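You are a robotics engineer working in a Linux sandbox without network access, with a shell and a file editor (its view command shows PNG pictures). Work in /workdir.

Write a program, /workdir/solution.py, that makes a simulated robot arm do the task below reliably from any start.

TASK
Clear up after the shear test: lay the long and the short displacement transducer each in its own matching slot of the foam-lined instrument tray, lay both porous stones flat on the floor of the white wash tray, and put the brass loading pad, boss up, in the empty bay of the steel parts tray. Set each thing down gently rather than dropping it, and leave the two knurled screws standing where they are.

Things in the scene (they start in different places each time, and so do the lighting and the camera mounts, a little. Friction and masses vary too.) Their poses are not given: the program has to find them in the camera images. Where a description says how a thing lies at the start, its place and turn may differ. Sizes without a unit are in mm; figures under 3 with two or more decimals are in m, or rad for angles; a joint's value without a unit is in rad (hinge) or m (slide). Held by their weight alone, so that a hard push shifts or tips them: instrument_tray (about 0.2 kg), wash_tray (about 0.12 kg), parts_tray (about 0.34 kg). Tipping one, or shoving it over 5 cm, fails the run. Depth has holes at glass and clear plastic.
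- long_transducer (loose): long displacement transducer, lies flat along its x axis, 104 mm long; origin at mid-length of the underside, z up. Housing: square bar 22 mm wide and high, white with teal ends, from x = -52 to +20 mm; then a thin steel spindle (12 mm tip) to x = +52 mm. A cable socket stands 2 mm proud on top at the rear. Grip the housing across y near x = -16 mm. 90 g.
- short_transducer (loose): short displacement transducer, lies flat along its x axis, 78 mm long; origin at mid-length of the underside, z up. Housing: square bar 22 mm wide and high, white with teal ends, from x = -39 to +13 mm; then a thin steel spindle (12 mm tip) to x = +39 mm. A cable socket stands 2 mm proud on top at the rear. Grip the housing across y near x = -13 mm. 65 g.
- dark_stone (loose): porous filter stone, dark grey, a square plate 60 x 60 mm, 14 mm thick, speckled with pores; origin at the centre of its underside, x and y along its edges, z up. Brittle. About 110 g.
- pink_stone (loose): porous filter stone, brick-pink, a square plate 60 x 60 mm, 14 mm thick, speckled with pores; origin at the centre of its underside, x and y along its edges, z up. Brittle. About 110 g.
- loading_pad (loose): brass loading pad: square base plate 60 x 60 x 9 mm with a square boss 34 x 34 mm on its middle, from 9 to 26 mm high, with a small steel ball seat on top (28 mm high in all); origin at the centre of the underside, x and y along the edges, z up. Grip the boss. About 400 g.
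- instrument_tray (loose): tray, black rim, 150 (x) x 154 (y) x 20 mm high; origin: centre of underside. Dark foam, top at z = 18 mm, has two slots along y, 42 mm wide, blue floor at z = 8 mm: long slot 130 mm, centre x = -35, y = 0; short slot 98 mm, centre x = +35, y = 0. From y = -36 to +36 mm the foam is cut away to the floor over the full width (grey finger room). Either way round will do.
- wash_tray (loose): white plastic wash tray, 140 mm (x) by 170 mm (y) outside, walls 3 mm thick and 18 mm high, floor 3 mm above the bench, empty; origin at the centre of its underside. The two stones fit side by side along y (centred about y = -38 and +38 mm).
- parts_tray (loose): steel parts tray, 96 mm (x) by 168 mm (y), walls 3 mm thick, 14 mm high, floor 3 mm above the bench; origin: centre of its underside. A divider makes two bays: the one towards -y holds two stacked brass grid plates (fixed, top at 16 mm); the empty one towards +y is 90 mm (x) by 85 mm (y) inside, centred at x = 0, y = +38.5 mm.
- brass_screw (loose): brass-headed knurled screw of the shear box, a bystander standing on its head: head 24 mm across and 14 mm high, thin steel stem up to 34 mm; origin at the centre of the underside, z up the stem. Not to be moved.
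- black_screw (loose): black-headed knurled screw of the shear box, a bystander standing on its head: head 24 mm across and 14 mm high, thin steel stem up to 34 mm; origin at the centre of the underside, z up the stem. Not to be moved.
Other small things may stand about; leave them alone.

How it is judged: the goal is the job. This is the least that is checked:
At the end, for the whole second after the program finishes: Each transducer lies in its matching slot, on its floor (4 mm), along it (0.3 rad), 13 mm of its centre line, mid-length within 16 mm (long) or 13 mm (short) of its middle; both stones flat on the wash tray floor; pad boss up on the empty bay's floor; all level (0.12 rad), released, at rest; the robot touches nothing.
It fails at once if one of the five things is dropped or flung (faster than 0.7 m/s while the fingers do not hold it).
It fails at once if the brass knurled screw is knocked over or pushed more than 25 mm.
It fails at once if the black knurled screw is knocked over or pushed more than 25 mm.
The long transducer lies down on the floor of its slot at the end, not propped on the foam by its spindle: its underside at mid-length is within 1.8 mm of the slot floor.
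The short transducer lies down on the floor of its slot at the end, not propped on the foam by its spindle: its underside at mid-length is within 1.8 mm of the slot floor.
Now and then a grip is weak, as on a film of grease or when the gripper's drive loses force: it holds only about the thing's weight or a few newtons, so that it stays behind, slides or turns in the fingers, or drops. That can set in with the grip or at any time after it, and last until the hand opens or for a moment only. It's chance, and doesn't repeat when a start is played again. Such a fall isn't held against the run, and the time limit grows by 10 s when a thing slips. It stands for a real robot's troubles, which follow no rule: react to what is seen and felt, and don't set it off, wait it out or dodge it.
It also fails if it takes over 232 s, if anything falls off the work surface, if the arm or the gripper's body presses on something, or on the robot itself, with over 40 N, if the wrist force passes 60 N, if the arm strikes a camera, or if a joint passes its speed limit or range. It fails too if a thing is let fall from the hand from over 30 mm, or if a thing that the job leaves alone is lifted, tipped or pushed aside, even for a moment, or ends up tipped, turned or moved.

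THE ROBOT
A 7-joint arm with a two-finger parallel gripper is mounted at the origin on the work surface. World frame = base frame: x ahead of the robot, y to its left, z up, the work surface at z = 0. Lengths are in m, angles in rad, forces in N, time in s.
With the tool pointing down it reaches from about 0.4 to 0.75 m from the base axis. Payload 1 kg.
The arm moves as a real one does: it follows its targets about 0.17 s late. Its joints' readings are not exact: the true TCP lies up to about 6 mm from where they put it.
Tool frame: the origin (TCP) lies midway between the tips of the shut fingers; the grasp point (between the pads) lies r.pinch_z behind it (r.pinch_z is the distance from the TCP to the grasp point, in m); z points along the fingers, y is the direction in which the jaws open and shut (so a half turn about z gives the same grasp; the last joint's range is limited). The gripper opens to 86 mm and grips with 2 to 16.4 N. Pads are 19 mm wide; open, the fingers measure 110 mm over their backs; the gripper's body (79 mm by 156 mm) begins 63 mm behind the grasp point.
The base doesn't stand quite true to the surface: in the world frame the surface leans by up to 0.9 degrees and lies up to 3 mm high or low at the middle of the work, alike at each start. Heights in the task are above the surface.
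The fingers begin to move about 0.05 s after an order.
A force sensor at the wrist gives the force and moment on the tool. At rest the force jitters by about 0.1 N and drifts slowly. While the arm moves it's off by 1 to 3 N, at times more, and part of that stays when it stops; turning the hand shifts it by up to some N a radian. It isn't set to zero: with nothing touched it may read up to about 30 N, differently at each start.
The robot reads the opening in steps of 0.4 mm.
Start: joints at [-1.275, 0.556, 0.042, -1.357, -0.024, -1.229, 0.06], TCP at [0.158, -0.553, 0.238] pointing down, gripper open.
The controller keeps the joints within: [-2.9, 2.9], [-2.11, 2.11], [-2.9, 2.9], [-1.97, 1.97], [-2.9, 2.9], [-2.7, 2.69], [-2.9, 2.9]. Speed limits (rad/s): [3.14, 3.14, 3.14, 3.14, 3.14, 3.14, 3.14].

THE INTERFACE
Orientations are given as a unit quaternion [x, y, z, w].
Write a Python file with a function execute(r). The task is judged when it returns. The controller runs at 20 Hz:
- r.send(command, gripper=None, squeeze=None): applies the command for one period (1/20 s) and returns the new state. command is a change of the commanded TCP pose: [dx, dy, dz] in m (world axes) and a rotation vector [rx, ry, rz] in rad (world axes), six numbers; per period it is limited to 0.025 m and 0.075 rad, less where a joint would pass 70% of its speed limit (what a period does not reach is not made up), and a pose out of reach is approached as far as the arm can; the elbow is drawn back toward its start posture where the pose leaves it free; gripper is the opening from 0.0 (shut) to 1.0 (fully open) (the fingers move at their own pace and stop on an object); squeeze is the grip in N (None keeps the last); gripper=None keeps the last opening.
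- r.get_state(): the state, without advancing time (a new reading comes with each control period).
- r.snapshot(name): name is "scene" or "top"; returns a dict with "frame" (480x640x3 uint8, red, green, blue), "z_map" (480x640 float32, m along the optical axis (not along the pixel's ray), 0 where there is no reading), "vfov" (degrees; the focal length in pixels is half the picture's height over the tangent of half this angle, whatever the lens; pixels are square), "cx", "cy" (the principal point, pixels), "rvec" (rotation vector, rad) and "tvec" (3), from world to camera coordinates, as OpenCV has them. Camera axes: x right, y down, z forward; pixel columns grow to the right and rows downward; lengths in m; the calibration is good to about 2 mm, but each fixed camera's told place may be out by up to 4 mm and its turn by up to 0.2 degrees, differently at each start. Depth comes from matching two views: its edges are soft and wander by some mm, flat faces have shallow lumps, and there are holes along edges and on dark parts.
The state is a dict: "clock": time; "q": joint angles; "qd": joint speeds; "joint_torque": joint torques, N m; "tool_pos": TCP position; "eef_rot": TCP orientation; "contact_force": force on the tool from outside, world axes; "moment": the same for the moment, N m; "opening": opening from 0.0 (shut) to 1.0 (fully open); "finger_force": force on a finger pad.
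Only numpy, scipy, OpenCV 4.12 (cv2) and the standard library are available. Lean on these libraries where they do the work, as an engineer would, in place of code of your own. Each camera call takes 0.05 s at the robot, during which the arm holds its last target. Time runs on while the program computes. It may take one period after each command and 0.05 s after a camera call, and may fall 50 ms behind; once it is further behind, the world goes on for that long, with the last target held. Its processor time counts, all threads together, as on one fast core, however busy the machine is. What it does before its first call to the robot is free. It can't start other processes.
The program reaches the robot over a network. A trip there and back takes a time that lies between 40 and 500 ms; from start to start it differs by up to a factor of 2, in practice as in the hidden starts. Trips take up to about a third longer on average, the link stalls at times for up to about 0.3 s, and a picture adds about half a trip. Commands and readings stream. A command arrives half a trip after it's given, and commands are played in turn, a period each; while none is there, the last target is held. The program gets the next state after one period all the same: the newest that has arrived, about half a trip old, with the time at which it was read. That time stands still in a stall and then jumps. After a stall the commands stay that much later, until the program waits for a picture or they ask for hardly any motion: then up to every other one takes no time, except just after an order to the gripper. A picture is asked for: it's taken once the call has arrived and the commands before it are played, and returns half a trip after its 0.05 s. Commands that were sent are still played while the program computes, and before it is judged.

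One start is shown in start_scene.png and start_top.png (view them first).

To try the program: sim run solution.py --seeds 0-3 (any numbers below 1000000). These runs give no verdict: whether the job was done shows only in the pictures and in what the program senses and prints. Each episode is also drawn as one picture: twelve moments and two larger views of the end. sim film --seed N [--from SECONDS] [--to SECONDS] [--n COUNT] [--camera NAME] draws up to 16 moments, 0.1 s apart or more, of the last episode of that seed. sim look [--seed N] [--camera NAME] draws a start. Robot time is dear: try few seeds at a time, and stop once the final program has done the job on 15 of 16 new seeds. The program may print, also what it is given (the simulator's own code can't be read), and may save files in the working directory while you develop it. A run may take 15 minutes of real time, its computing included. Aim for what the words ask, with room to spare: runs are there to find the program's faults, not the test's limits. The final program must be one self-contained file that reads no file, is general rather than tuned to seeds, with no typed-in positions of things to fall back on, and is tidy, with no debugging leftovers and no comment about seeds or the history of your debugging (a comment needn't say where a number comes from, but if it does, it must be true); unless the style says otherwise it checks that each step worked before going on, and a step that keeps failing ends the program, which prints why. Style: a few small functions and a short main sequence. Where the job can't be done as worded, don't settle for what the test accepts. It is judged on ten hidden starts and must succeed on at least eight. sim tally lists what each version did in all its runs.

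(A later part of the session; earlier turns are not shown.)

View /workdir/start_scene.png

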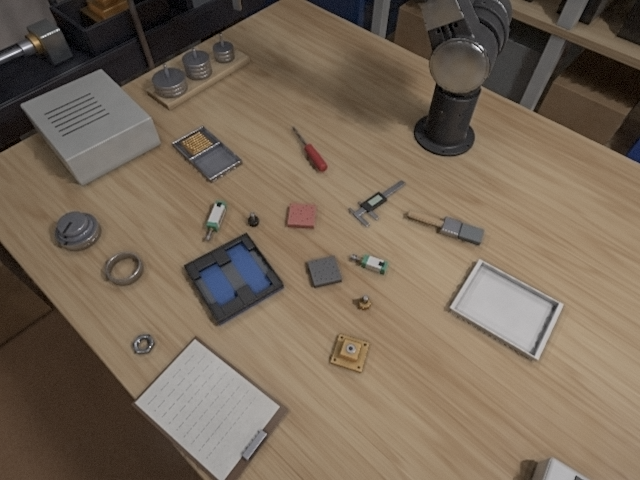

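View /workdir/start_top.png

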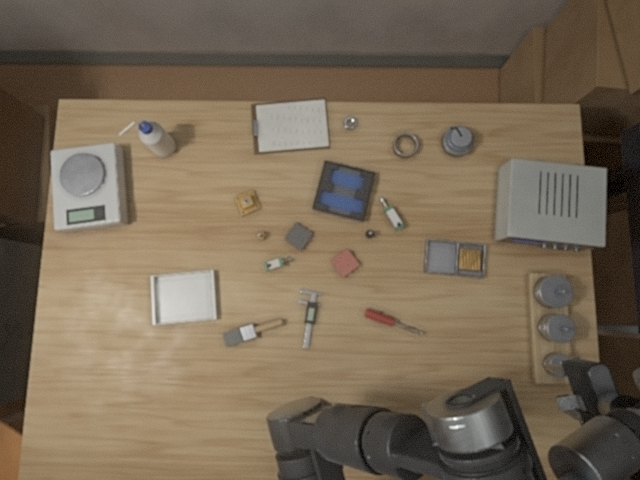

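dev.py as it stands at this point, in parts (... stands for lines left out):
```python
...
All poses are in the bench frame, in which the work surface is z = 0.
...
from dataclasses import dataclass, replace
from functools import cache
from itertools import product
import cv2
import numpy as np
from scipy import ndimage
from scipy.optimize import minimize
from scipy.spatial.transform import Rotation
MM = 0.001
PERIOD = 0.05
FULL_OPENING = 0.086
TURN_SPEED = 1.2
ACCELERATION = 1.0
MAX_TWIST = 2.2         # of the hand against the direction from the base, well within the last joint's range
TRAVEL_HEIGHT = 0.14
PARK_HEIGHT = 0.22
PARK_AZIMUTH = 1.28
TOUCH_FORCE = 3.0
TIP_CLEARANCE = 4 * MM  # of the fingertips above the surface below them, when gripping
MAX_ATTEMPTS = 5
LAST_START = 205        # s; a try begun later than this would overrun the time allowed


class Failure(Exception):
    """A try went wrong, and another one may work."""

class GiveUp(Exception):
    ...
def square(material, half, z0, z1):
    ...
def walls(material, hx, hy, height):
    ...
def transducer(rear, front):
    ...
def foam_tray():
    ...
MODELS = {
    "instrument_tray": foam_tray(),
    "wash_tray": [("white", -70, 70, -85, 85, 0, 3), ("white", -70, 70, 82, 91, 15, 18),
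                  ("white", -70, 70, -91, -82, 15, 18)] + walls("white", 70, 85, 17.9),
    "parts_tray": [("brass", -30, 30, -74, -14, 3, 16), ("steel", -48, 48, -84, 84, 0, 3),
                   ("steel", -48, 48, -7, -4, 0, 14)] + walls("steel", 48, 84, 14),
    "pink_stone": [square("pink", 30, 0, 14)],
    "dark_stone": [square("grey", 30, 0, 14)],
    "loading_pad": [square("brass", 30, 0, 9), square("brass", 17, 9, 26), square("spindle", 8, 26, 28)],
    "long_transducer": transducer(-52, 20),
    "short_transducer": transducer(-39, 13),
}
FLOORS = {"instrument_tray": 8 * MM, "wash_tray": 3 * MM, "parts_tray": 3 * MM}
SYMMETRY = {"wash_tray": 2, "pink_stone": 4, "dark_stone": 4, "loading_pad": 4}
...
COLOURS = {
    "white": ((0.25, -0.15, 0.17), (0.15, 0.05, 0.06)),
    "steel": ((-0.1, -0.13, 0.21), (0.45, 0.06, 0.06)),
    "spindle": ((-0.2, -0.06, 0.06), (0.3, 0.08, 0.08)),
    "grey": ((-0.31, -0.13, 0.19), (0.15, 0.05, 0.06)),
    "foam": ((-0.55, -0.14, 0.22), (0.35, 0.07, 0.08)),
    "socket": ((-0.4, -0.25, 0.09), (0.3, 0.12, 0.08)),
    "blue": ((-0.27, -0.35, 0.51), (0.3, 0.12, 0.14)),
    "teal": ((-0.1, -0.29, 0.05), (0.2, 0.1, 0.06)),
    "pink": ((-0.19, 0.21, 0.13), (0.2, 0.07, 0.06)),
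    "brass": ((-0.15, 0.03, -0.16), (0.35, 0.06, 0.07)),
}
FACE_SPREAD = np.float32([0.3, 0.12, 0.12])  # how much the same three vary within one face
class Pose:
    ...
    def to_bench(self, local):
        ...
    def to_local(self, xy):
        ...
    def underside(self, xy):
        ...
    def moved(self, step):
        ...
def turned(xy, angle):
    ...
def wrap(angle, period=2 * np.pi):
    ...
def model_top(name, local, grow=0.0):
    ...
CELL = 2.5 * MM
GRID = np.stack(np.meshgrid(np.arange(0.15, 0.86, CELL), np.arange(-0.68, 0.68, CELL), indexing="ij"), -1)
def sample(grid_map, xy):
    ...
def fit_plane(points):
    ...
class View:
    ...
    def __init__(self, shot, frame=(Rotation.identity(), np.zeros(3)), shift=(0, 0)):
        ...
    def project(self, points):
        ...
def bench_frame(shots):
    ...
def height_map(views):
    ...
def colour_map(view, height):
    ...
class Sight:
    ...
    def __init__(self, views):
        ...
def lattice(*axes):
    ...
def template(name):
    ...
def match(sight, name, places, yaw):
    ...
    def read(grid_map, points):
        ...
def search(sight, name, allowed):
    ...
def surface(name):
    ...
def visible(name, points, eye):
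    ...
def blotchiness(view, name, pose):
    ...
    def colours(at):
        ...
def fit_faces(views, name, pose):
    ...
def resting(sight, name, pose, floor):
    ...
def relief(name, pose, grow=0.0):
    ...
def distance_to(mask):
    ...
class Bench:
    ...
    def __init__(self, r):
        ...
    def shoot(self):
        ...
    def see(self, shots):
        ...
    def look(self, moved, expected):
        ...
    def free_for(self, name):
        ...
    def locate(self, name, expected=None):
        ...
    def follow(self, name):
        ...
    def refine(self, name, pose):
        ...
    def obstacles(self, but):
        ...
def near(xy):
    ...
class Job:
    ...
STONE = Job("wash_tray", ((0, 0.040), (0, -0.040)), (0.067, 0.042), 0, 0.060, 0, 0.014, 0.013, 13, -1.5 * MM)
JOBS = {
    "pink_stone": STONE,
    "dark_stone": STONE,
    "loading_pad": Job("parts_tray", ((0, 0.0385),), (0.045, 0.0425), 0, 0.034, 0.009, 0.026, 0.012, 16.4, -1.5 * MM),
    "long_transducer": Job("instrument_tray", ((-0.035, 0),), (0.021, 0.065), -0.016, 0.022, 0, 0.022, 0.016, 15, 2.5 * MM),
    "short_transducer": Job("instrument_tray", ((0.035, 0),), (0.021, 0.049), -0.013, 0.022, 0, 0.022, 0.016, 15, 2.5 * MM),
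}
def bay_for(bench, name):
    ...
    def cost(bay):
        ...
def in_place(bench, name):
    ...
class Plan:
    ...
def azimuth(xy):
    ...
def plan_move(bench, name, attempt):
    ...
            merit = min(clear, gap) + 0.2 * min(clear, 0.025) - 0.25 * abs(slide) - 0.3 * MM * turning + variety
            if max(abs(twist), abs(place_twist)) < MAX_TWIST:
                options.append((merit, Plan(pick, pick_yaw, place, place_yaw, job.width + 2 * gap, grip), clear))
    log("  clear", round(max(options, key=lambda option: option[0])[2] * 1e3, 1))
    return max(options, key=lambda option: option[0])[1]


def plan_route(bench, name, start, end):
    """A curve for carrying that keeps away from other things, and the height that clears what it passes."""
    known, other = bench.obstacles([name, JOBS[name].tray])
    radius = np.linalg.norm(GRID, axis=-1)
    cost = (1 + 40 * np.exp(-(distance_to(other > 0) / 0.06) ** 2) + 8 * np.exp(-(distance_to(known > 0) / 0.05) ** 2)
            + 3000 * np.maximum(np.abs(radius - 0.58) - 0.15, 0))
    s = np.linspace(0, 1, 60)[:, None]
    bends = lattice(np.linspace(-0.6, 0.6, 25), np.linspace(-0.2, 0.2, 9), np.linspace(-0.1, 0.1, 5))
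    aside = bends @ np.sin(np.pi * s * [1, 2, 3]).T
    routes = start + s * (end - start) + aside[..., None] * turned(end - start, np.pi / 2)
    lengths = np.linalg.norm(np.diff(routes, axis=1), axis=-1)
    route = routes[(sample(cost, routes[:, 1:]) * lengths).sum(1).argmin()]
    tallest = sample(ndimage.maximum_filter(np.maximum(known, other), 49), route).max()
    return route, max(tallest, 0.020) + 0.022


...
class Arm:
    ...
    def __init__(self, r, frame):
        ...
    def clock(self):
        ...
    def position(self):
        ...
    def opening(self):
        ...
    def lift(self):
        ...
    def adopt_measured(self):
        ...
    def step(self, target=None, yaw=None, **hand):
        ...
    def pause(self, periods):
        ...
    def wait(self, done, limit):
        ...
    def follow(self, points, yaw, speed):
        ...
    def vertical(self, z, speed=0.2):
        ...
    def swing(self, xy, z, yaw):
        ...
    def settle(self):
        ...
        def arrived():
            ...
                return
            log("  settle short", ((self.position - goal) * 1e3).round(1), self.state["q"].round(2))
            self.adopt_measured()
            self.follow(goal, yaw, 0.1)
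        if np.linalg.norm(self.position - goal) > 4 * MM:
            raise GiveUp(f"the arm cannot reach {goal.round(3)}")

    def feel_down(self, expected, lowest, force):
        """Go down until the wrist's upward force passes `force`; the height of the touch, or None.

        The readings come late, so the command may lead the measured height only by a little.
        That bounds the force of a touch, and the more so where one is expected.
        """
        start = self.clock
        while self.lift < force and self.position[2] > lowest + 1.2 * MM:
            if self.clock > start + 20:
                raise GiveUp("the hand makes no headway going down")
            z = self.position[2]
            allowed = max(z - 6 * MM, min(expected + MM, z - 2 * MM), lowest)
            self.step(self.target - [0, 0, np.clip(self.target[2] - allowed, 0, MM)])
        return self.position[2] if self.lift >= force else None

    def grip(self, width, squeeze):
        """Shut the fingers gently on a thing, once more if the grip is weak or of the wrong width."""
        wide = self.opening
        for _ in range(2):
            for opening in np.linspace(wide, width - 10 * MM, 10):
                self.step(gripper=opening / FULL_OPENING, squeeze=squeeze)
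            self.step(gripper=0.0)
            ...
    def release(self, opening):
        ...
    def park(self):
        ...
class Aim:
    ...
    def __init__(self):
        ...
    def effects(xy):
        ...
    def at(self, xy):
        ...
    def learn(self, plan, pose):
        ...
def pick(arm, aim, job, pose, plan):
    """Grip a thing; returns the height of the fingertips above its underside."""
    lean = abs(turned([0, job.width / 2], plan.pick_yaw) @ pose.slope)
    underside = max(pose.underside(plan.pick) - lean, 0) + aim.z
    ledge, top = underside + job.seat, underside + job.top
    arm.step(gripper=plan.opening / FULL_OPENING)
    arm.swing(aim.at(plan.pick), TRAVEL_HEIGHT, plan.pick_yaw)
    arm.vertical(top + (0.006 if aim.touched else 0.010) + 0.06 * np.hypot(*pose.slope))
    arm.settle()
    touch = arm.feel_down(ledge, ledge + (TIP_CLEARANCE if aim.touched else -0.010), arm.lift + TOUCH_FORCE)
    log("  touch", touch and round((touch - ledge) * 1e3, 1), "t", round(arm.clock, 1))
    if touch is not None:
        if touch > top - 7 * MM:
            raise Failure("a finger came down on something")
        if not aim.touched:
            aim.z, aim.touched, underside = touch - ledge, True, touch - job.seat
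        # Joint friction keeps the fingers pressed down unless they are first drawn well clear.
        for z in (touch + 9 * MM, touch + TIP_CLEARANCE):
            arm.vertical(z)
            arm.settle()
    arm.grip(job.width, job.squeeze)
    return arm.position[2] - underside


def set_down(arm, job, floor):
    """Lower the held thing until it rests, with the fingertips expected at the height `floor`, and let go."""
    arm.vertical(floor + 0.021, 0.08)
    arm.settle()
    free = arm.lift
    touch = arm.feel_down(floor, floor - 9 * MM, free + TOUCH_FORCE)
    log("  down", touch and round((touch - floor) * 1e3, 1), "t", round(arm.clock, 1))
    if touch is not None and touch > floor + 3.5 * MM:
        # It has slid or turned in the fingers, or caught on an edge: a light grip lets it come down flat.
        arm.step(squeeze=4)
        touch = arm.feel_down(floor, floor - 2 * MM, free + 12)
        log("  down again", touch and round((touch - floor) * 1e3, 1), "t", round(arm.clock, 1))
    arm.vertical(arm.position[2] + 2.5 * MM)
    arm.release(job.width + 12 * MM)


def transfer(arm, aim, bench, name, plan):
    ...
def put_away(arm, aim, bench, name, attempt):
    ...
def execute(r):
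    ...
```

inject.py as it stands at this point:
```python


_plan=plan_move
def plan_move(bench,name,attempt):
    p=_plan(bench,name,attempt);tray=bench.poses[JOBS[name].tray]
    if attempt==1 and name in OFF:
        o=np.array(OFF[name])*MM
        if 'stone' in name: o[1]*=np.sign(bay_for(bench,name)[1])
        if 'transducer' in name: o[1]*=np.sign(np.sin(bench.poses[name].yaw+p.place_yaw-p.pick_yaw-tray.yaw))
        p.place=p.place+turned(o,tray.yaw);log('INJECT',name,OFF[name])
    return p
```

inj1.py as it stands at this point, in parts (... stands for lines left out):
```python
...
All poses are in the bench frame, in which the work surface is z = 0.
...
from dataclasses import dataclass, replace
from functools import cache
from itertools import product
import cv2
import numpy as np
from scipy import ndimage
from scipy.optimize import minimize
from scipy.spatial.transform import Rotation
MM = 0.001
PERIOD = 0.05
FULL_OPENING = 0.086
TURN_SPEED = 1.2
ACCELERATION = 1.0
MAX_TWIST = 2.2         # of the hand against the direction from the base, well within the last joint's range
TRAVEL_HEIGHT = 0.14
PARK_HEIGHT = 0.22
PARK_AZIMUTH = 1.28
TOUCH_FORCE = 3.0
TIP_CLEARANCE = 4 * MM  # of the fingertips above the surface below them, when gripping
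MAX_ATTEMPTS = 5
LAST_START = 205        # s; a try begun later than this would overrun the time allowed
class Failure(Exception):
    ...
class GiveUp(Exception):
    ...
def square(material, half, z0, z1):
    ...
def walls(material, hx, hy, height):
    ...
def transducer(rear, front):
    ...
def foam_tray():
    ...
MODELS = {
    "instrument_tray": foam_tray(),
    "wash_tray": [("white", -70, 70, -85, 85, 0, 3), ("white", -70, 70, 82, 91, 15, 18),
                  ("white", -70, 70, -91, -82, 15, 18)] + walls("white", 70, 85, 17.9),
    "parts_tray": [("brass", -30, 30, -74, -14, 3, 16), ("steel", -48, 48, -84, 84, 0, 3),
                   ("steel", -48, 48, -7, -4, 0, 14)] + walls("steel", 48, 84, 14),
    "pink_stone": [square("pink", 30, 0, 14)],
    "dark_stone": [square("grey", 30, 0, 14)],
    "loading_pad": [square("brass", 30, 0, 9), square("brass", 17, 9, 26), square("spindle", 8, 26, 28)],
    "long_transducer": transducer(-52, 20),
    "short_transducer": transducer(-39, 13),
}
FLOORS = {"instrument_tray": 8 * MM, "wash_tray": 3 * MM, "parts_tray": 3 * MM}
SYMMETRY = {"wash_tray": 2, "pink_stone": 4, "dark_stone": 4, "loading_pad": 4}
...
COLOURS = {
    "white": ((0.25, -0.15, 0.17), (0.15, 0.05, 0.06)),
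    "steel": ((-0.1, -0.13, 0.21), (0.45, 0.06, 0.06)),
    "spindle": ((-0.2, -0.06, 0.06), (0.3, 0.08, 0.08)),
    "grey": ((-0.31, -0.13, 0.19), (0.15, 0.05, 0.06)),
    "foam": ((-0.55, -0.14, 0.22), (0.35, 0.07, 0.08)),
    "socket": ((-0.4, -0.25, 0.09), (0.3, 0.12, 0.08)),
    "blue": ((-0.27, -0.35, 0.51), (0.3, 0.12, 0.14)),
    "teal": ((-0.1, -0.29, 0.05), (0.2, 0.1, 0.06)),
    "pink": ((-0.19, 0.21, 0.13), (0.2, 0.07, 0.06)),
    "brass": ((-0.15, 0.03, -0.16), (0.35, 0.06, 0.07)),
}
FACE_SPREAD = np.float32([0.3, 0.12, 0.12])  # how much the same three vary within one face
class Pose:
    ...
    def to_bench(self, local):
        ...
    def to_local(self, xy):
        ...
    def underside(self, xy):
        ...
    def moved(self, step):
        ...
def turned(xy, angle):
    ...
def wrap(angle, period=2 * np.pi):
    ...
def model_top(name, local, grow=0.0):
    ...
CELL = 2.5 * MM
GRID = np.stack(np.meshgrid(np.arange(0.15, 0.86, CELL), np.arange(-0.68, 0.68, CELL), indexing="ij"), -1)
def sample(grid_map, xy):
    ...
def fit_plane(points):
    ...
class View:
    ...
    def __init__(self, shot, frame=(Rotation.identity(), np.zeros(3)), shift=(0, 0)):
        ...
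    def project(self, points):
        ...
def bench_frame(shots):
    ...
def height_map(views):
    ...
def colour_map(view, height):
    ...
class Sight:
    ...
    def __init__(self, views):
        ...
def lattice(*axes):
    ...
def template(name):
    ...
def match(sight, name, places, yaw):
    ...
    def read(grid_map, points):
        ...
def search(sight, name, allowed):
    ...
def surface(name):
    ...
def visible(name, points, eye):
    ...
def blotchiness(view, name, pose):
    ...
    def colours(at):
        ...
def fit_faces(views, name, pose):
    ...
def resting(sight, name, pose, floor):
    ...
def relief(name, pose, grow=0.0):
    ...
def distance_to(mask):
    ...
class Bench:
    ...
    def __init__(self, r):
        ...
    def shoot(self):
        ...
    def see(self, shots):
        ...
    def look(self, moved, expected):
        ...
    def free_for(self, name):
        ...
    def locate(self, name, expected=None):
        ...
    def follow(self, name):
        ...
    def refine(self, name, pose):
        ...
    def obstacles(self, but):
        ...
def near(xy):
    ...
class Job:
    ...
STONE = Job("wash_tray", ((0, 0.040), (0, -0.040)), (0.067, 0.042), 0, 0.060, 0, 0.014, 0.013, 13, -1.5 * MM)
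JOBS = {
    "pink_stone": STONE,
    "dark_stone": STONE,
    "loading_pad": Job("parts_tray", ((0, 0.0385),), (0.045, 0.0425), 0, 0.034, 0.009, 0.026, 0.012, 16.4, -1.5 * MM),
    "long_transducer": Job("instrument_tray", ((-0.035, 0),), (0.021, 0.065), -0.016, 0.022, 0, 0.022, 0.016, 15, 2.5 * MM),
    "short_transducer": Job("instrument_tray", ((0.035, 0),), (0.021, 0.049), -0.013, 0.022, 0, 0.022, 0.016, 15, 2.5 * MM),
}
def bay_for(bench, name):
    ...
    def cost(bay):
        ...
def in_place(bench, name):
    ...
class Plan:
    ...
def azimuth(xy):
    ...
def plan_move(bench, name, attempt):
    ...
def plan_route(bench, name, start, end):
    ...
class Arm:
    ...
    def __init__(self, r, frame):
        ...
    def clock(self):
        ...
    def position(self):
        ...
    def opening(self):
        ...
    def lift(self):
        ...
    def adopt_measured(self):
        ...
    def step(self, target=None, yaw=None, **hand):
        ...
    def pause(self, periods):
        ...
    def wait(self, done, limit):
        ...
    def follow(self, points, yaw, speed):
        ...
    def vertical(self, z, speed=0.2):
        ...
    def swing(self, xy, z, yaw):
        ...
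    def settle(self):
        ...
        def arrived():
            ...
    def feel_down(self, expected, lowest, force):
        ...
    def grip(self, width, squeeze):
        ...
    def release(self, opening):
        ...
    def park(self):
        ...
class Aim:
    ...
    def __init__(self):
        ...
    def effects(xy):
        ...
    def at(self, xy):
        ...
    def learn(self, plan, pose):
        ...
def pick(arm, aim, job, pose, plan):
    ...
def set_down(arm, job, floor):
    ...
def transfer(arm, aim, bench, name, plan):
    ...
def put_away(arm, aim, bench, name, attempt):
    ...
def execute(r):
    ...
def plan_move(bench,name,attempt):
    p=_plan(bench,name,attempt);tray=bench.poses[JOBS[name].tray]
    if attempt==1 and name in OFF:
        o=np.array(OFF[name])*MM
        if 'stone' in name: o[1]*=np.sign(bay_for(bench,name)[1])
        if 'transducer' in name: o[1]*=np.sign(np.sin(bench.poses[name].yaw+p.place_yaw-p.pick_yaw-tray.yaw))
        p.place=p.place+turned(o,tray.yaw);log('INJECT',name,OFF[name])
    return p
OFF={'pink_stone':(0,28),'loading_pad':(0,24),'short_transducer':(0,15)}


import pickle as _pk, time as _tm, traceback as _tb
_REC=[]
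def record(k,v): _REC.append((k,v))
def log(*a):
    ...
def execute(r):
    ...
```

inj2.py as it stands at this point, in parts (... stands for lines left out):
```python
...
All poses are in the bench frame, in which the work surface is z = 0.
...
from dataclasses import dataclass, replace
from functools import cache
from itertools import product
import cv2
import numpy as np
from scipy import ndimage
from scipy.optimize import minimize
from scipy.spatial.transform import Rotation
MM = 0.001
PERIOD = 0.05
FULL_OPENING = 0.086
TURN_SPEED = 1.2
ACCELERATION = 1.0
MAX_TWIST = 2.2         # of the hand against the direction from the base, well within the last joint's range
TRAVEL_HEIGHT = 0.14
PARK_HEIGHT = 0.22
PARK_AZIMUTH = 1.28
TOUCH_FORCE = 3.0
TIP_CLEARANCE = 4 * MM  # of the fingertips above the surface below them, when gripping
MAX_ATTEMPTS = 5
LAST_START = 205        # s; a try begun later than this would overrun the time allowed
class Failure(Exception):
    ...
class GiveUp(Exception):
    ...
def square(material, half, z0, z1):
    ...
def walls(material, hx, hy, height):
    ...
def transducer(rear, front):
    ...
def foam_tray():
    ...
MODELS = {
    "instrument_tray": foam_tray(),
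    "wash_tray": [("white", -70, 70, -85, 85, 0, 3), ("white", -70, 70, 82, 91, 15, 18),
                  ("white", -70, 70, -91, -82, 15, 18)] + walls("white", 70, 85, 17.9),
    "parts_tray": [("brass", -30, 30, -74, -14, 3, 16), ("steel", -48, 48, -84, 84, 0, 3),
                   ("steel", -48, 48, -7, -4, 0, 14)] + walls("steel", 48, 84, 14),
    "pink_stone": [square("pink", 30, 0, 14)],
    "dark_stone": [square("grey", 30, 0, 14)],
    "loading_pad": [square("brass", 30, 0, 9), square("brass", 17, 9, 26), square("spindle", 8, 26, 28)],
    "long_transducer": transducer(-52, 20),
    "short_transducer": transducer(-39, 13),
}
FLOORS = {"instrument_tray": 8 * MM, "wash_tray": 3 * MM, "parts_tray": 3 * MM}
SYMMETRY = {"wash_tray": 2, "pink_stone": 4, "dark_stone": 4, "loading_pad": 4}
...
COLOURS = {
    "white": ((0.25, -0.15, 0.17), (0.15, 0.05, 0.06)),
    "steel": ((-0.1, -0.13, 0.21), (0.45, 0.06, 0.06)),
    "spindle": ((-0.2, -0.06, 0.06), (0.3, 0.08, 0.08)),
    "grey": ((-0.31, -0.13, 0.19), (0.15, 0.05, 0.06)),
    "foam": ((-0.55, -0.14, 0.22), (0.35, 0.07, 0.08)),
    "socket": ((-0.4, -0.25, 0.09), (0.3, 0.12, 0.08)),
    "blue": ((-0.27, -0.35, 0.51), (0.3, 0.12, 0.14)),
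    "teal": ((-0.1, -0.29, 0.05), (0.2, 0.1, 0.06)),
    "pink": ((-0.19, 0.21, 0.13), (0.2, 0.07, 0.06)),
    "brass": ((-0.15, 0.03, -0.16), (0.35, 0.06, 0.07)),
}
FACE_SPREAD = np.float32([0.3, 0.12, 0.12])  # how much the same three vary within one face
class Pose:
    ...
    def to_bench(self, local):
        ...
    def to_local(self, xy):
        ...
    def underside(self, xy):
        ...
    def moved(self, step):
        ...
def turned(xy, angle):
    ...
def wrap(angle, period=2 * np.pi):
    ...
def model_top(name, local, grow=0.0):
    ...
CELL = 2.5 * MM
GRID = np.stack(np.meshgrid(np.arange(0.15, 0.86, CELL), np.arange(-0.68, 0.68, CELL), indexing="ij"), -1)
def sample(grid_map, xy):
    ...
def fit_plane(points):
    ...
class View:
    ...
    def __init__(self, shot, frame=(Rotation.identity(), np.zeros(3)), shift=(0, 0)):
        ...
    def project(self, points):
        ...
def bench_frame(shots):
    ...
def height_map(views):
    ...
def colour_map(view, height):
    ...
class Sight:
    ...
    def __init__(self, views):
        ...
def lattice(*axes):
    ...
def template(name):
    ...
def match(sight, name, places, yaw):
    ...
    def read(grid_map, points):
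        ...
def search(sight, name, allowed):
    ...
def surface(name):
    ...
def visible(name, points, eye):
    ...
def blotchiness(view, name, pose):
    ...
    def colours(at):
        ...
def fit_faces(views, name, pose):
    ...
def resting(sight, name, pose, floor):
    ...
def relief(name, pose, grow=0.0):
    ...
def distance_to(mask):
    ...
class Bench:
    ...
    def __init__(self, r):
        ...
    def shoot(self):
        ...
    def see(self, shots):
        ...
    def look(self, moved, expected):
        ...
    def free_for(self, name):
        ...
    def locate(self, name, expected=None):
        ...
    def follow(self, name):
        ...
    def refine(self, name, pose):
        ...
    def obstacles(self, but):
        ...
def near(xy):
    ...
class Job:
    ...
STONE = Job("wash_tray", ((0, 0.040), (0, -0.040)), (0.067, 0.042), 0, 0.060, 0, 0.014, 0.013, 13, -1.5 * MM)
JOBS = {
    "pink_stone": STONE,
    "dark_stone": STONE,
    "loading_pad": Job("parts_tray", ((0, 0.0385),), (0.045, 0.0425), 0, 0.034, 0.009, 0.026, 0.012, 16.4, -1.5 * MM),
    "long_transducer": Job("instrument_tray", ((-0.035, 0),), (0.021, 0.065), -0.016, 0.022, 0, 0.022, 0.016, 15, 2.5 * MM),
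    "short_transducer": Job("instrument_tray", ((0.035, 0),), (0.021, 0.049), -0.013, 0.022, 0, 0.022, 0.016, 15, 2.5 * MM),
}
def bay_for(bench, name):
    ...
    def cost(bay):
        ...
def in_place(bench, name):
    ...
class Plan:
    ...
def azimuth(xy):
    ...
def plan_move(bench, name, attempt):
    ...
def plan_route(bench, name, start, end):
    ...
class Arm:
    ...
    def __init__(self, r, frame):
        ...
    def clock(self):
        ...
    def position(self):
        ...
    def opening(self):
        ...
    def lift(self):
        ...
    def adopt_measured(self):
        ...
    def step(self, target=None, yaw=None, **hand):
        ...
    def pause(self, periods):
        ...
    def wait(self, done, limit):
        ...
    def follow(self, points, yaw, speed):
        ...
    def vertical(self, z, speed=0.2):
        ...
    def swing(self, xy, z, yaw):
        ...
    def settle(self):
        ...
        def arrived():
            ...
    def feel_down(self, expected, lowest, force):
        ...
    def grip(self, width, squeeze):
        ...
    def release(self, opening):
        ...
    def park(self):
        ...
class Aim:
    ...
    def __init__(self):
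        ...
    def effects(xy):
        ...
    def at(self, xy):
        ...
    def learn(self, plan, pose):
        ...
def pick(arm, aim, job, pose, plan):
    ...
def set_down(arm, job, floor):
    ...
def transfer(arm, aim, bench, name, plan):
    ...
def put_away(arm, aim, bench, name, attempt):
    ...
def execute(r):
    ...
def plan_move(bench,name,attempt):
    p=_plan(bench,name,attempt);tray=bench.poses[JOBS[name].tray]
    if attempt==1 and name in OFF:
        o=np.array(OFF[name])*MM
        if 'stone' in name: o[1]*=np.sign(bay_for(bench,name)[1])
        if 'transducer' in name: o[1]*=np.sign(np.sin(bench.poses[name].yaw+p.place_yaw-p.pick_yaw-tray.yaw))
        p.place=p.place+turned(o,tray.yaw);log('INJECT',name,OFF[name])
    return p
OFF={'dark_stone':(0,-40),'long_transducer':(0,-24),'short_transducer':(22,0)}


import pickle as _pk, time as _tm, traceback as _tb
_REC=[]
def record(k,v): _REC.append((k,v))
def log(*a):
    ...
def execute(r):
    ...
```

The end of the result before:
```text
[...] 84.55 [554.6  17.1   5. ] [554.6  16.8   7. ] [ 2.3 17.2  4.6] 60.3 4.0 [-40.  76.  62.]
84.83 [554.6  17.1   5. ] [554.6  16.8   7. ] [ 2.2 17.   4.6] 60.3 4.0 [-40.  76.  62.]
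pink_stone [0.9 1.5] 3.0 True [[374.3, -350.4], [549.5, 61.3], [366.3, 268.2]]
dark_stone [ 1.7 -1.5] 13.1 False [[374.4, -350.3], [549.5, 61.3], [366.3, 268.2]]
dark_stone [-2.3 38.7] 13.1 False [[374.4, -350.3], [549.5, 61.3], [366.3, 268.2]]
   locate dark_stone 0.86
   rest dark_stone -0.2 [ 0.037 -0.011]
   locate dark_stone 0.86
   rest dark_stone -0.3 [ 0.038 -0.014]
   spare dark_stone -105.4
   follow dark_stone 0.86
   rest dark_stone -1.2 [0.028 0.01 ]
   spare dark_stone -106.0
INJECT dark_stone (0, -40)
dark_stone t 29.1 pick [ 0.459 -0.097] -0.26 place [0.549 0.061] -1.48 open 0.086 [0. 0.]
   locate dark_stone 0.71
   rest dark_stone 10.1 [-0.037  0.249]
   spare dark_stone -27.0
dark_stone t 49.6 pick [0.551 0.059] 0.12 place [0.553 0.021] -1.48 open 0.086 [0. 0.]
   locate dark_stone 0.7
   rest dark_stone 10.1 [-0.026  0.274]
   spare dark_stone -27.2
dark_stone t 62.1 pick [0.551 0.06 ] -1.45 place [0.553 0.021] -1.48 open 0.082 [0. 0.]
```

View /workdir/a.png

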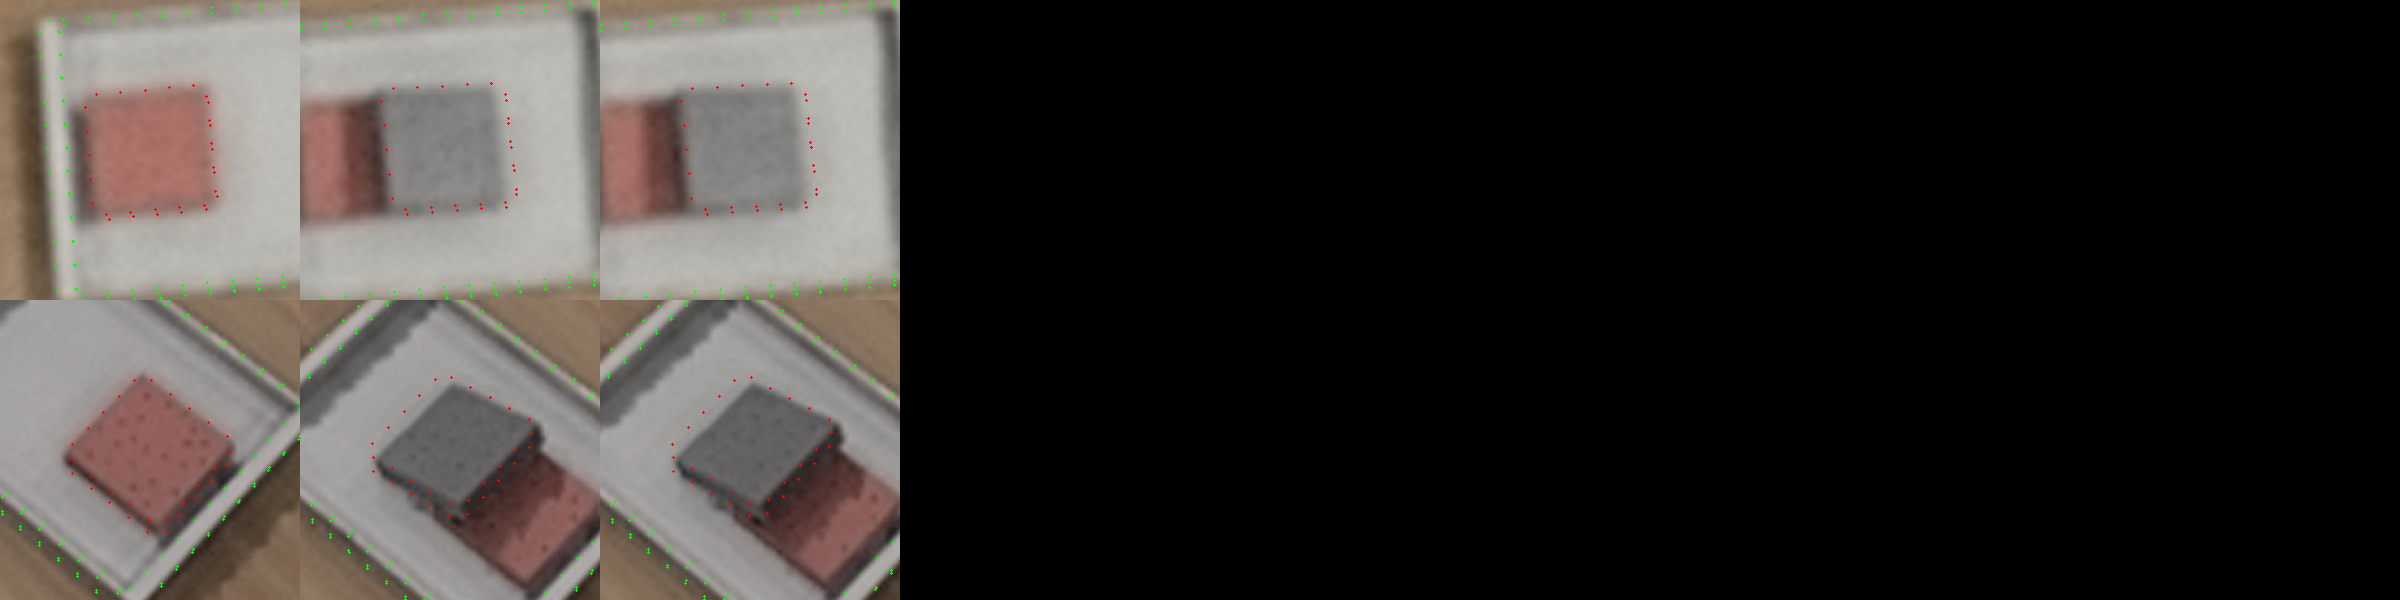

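```bash
cd /workdir; python3 - <<'E'
s=open('dev.py').read()
def rep(a,b):
    global s
    assert a in s,a
    s=s.replace(a,b)
a=s.index('    def feel_down');b=s.index('    def grip(')
s=s[:a]+'''    def feel_down(self, expected, lowest, force):
        """Go down to `lowest`; returns the height at which the hand stalled or its lift passed `force`, if any.

        The readings come late, so the command may lead the measured height only by a little.
        That bounds the force of a touch, and the more so where one is expected.
        """
        reached, since = self.position[2], self.clock
        while (z := self.position[2]) > lowest + 1.2 * MM:
            if z < reached - 0.5 * MM:
                reached, since = z, self.clock
            if self.lift > force or self.clock > since + 3:
                return z
            allowed = max(z - 6 * MM, min(expected + MM, z - 2 * MM), lowest)
            self.step(self.target - [0, 0, np.clip(self.target[2] - allowed, 0, MM)])
        return None

'''+s[b:]
rep('''        arm.step(squeeze=4)
        touch = arm.feel_down(floor, floor - 2 * MM, free + 12)''','''        arm.step(squeeze=LIGHT_SQUEEZE)
        arm.wait(lambda: arm.state["finger_force"] < LIGHT_SQUEEZE + 1, 1.5)
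        arm.pause(4)
        touch = arm.feel_down(floor, floor - 2 * MM, free + 8)''')
rep("TOUCH_FORCE = 3.0\n","TOUCH_FORCE = 3.0\nLIGHT_SQUEEZE = 4.0\n")
a=s.index('def plan_move');b=s.index('def plan_route')
s=s[:a]+'''def grips(bench, name, attempt):
    """The ways to grip a thing, as (merit, place in its frame, hand's yaw, opening); room for the fingers counts most."""
    job, pose = JOBS[name], bench.poses[name]
    heights = np.maximum(*bench.obstacles([name]))
    finger = lattice(np.linspace(-0.0095, 0.0095, 5), np.linspace(0, 0.012, 3))
    for quarter in range(0, 4, 1 if name in SYMMETRY else 2):
        yaw, middle = pose.yaw + quarter * np.pi / 2, pose.to_bench([job.grip_x, 0])
        underside = low_side(job, pose, middle, yaw)
        room = distance_to(heights > underside + job.seat + TIP_CLEARANCE)
        lean = pose.underside(middle) - underside
        variety = 3 * MM * (attempt > 2 and quarter % 2 == attempt % 2)
        for slide, gap in product((0, -7 * MM, 7 * MM), np.linspace(job.gap, 5 * MM, 5)):
            grip = [job.grip_x, 0] + turned([slide, 0], quarter * np.pi / 2)
            outline = finger + [0, job.width / 2 + gap]
            clear = sample(room, pose.to_bench(grip) + turned(np.vstack([outline, -outline]), yaw)).min()
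            merit = min(clear, gap) + 0.2 * min(clear, 0.025) - 0.25 * abs(slide) - 0.5 * lean + variety
            yield merit, grip, yaw, job.width + 2 * gap


def low_side(job, pose, xy, yaw):
    """The height of a thing's underside at the lower of the two faces that a hand at xy grips."""
    return max(pose.underside(xy) - abs(turned([0, job.width / 2], yaw) @ pose.slope), 0)


def plan_move(bench, name, attempt):
    """Choose a grip and the way round to lay the thing down; less turning is better."""
    pose, tray = bench.poses[name], bench.poses[JOBS[name].tray]
    goal = tray.to_bench(bay_for(bench, name))
    options = []
    for (merit, grip, yaw, opening), side in product(grips(bench, name, attempt), (-1, 1)):
        start = pose.to_bench(grip)
        twists = wrap(np.array([yaw - azimuth(start), tray.yaw + side * np.pi / 2 - azimuth(goal)]))
        pick_yaw, place_yaw = twists + [azimuth(start), azimuth(goal)]
        end = goal + turned(grip, pose.yaw + place_yaw - pick_yaw)
        turning = abs(place_yaw - pick_yaw) + abs(twists[1] - twists[0]) + 0.3 * abs(twists[0])
        if np.abs(twists).max() < MAX_TWIST:
            options.append((merit - 0.3 * MM * turning, Plan(start, pick_yaw, end, place_yaw, opening, grip)))
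    return max(options, key=lambda option: option[0])[1]


'''+s[b:]
rep('''    lean = abs(turned([0, job.width / 2], plan.pick_yaw) @ pose.slope)
    underside = max(pose.underside(plan.pick) - lean, 0) + aim.z
''','''    underside = low_side(job, pose, plan.pick, plan.pick_yaw) + aim.z
''')
open('dev.py','w').write(s)
E
(cat dev.py inject.py; echo "OFF={'pink_stone':(0,28),'loading_pad':(0,24),'short_transducer':(0,15)}"; cat hooks.py) > inj1.py
(cat dev.py inject.py; echo "OFF={'dark_stone':(0,-40),'long_transducer':(0,-24),'short_transducer':(22,0)}"; cat hooks.py) > inj2.py
sim run inj1.py --seeds 11 > o1.txt; sim run inj2.py --seeds 12 >o2.txt; cat o1.txt o2.txt
```

```text
seed 11: ran (196.82 s, 5.71 s of it while the program computed)
  peaks (forces smoothed over 0.04 s; joint_speed as a share of its limit): {'wrist_N': 12.16, 'joint_speed': 0.57}
  printed:
    INJECT pink_stone (0, 28)
    pink_stone t 3.1 pick [0.53  0.316] -1.01 place [ 0.334 -0.223] -1.59 open 0.086 [0. 0.]
      settle short [-0.8 -4.1  2.7] [ 0.53  0.87  0.07 -1.44 -0.08 -0.83  1.64]
      touch 0.4 t 14.9
      grip 60.3 13.0
      down 13.5 t 26.4
      down again 7.4 t 27.8
      trays [[607.7, 55.2], [334.4, -285.5], [470.7, 470.9]]
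    pink_stone t 31.4 pick [ 0.333 -0.22 ] 0.03 place [ 0.335 -0.245] 1.56 open 0.086 [0. 0.]
      touch None t 41.9
      grip 60.6 12.9
      down 2.1 t 49.8
      trays [[607.6, 55.2], [333.5, -285.0], [470.7, 470.9]]
      miss along/across [0.2 0.8] aim [ 1.7  3.2 -3.2  1.4]
    dark_stone t 54.2 pick [ 0.611 -0.234] -1.71 place [ 0.333 -0.325] -1.58 open 0.086 [0. 0.]
      touch None t 62.2
      grip 60.3 13.0
      down -1.2 t 72.7
      trays [[607.6, 55.2], [332.8, -285.3], [470.7, 470.9]]
      miss along/across [2.2 0.3] aim [ 1.3  3.  -3.2  1.4]
    INJECT loading_pad (0, 24)
    loading_pad t 76.0 pick [ 0.477 -0.214] 1.25 place [0.473 0.533] 1.54 open 0.058 [0. 0.]
      touch None t 87.3
      grip 33.9 16.4
      down 11.9 t 97.7
      down again 7.0 t 99.0
      trays [[607.6, 55.0], [332.8, -285.3], [470.8, 470.1]]
    loading_pad t 102.5 pick [0.469 0.532] 1.58 place [0.472 0.509] 1.54 open 0.058 [0. 0.]
      touch None t 111.1
      grip 34.3 16.3
      down 4.0 t 117.4
      down again None t 118.1
      trays [[607.6, 55.0], [332.8, -285.3], [470.6, 470.8]]
      miss along/across [-5.2  4.2] aim [ 1.1  3.3 -3.1  1.7]
    long_transducer t 121.5 pick [0.439 0.257] -0.86 place [0.576 0.076] -1.73 open 0.054 [-0.016  0.   ]
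      touch None t 132.7
      grip 22.0 15.0
      down 0.4 t 142.0
      trays [[607.6, 54.9], [332.9, -285.3], [470.6, 470.8]]
      miss along/across [ 0.8 -0.3] aim [-0.1  3.2 -3.3  2.6]
    INJECT short_transducer (0, 15)
    short_transducer t 146.7 pick [ 0.425 -0.044] -1.06 place [0.642 0.047] -1.73 open 0.054 [-0.013  0.   ]
      touch None t 156.3
      grip 22.0 15.0
      down 4.9 t 164.6
      down again 2.2 t 165.6
      trays [[607.6, 55.0], [332.9, -285.3], [470.6, 470.8]]
      miss along/across [ 1.2 -0.7] aim [-0.3  3.  -3.3  2.6]
    short_transducer t 170.3 pick [0.641 0.046] 1.4 place [0.644 0.062] 1.41 open 0.038 [-0.013  0.   ]
      touch None t 180.3
      grip 22.0 15.0
      down -0.1 t 188.7
      trays [[607.6, 54.9], [332.9, -285.3], [470.6, 470.8]]
      miss along/across [0.  0.4] aim [-0.4  2.8 -3.4  2.5]
    All five things are in their places.
    /workdir/runs/r_1799228947_210635.pkl
seed 11 drawn, picture: /workdir/pics/film_23_11.png
1 run
seed 12: ran (113.02 s, 3.03 s of it while the program computed)
  peaks (forces smoothed over 0.04 s; joint_speed as a share of its limit): {'wrist_N': 14.91, 'joint_speed': 0.38}
  printed:
    pink_stone t 2.7 pick [0.552 0.228] 0.28 place [0.546 0.101] 1.67 open 0.086 [0. 0.]
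      settle short [-0.1 -3.7  3. ] [ 0.35  0.82  0.12 -1.55 -0.13 -0.76  0.25]
      touch 0.6 t 13.7
      grip 60.3 13.0
      down 0.1 t 24.9
      trays [[374.3, -350.3], [549.4, 61.2], [366.3, 268.2]]
      miss along/across [ 2.1 -1.4] aim [ 1.7  3.2 -3.2  1.4]
    INJECT dark_stone (0, -40)
    dark_stone t 29.1 pick [ 0.459 -0.097] -0.26 place [0.549 0.061] -1.48 open 0.086 [0. 0.]
      touch None t 38.3
      grip 60.3 5.6
    dark_stone: it slipped out of the fingers
      trays [[374.3, -350.3], [549.4, 61.2], [366.3, 268.3]]
    dark_stone t 43.6 pick [ 0.451 -0.091] -0.25 place [0.552 0.028] -1.48 open 0.086 [0.    0.007]
      touch None t 51.6
      grip 60.3 13.0
      down 0.2 t 60.4
      trays [[374.3, -350.3], [549.4, 61.2], [366.3, 268.3]]
      miss along/across [-0.7  0.2] aim [ 1.7  4.6 -3.1  1.5]
    loading_pad t 64.9 pick [ 0.626 -0.151] -1.56 place [0.36  0.306] -1.41 open 0.058 [0. 0.]
      touch None t 74.7
      grip 33.9 16.3
      down -0.1 t 86.3
      trays [[374.4, -350.3], [549.4, 61.2], [366.3, 267.8]]
      miss along/across [-0.1  1.7] aim [ 1.9  4.9 -3.1  1.5]
    INJECT long_transducer (0, -24)
    long_transducer t 90.5 pick [ 0.491 -0.229] -0.42 place [ 0.332 -0.319] -1.35 open 0.054 [-0.016  0.   ]
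      touch None t 100.6
      grip 22.0 15.0
      down 11.9 t 106.4
      down again 5.8 t 107.9
    Stopped: the fingers do not open.
    /workdir/runs/r_1799229180_213876.pkl
seed 12 drawn, picture: /workdir/pics/film_24_12.png
1 run
```

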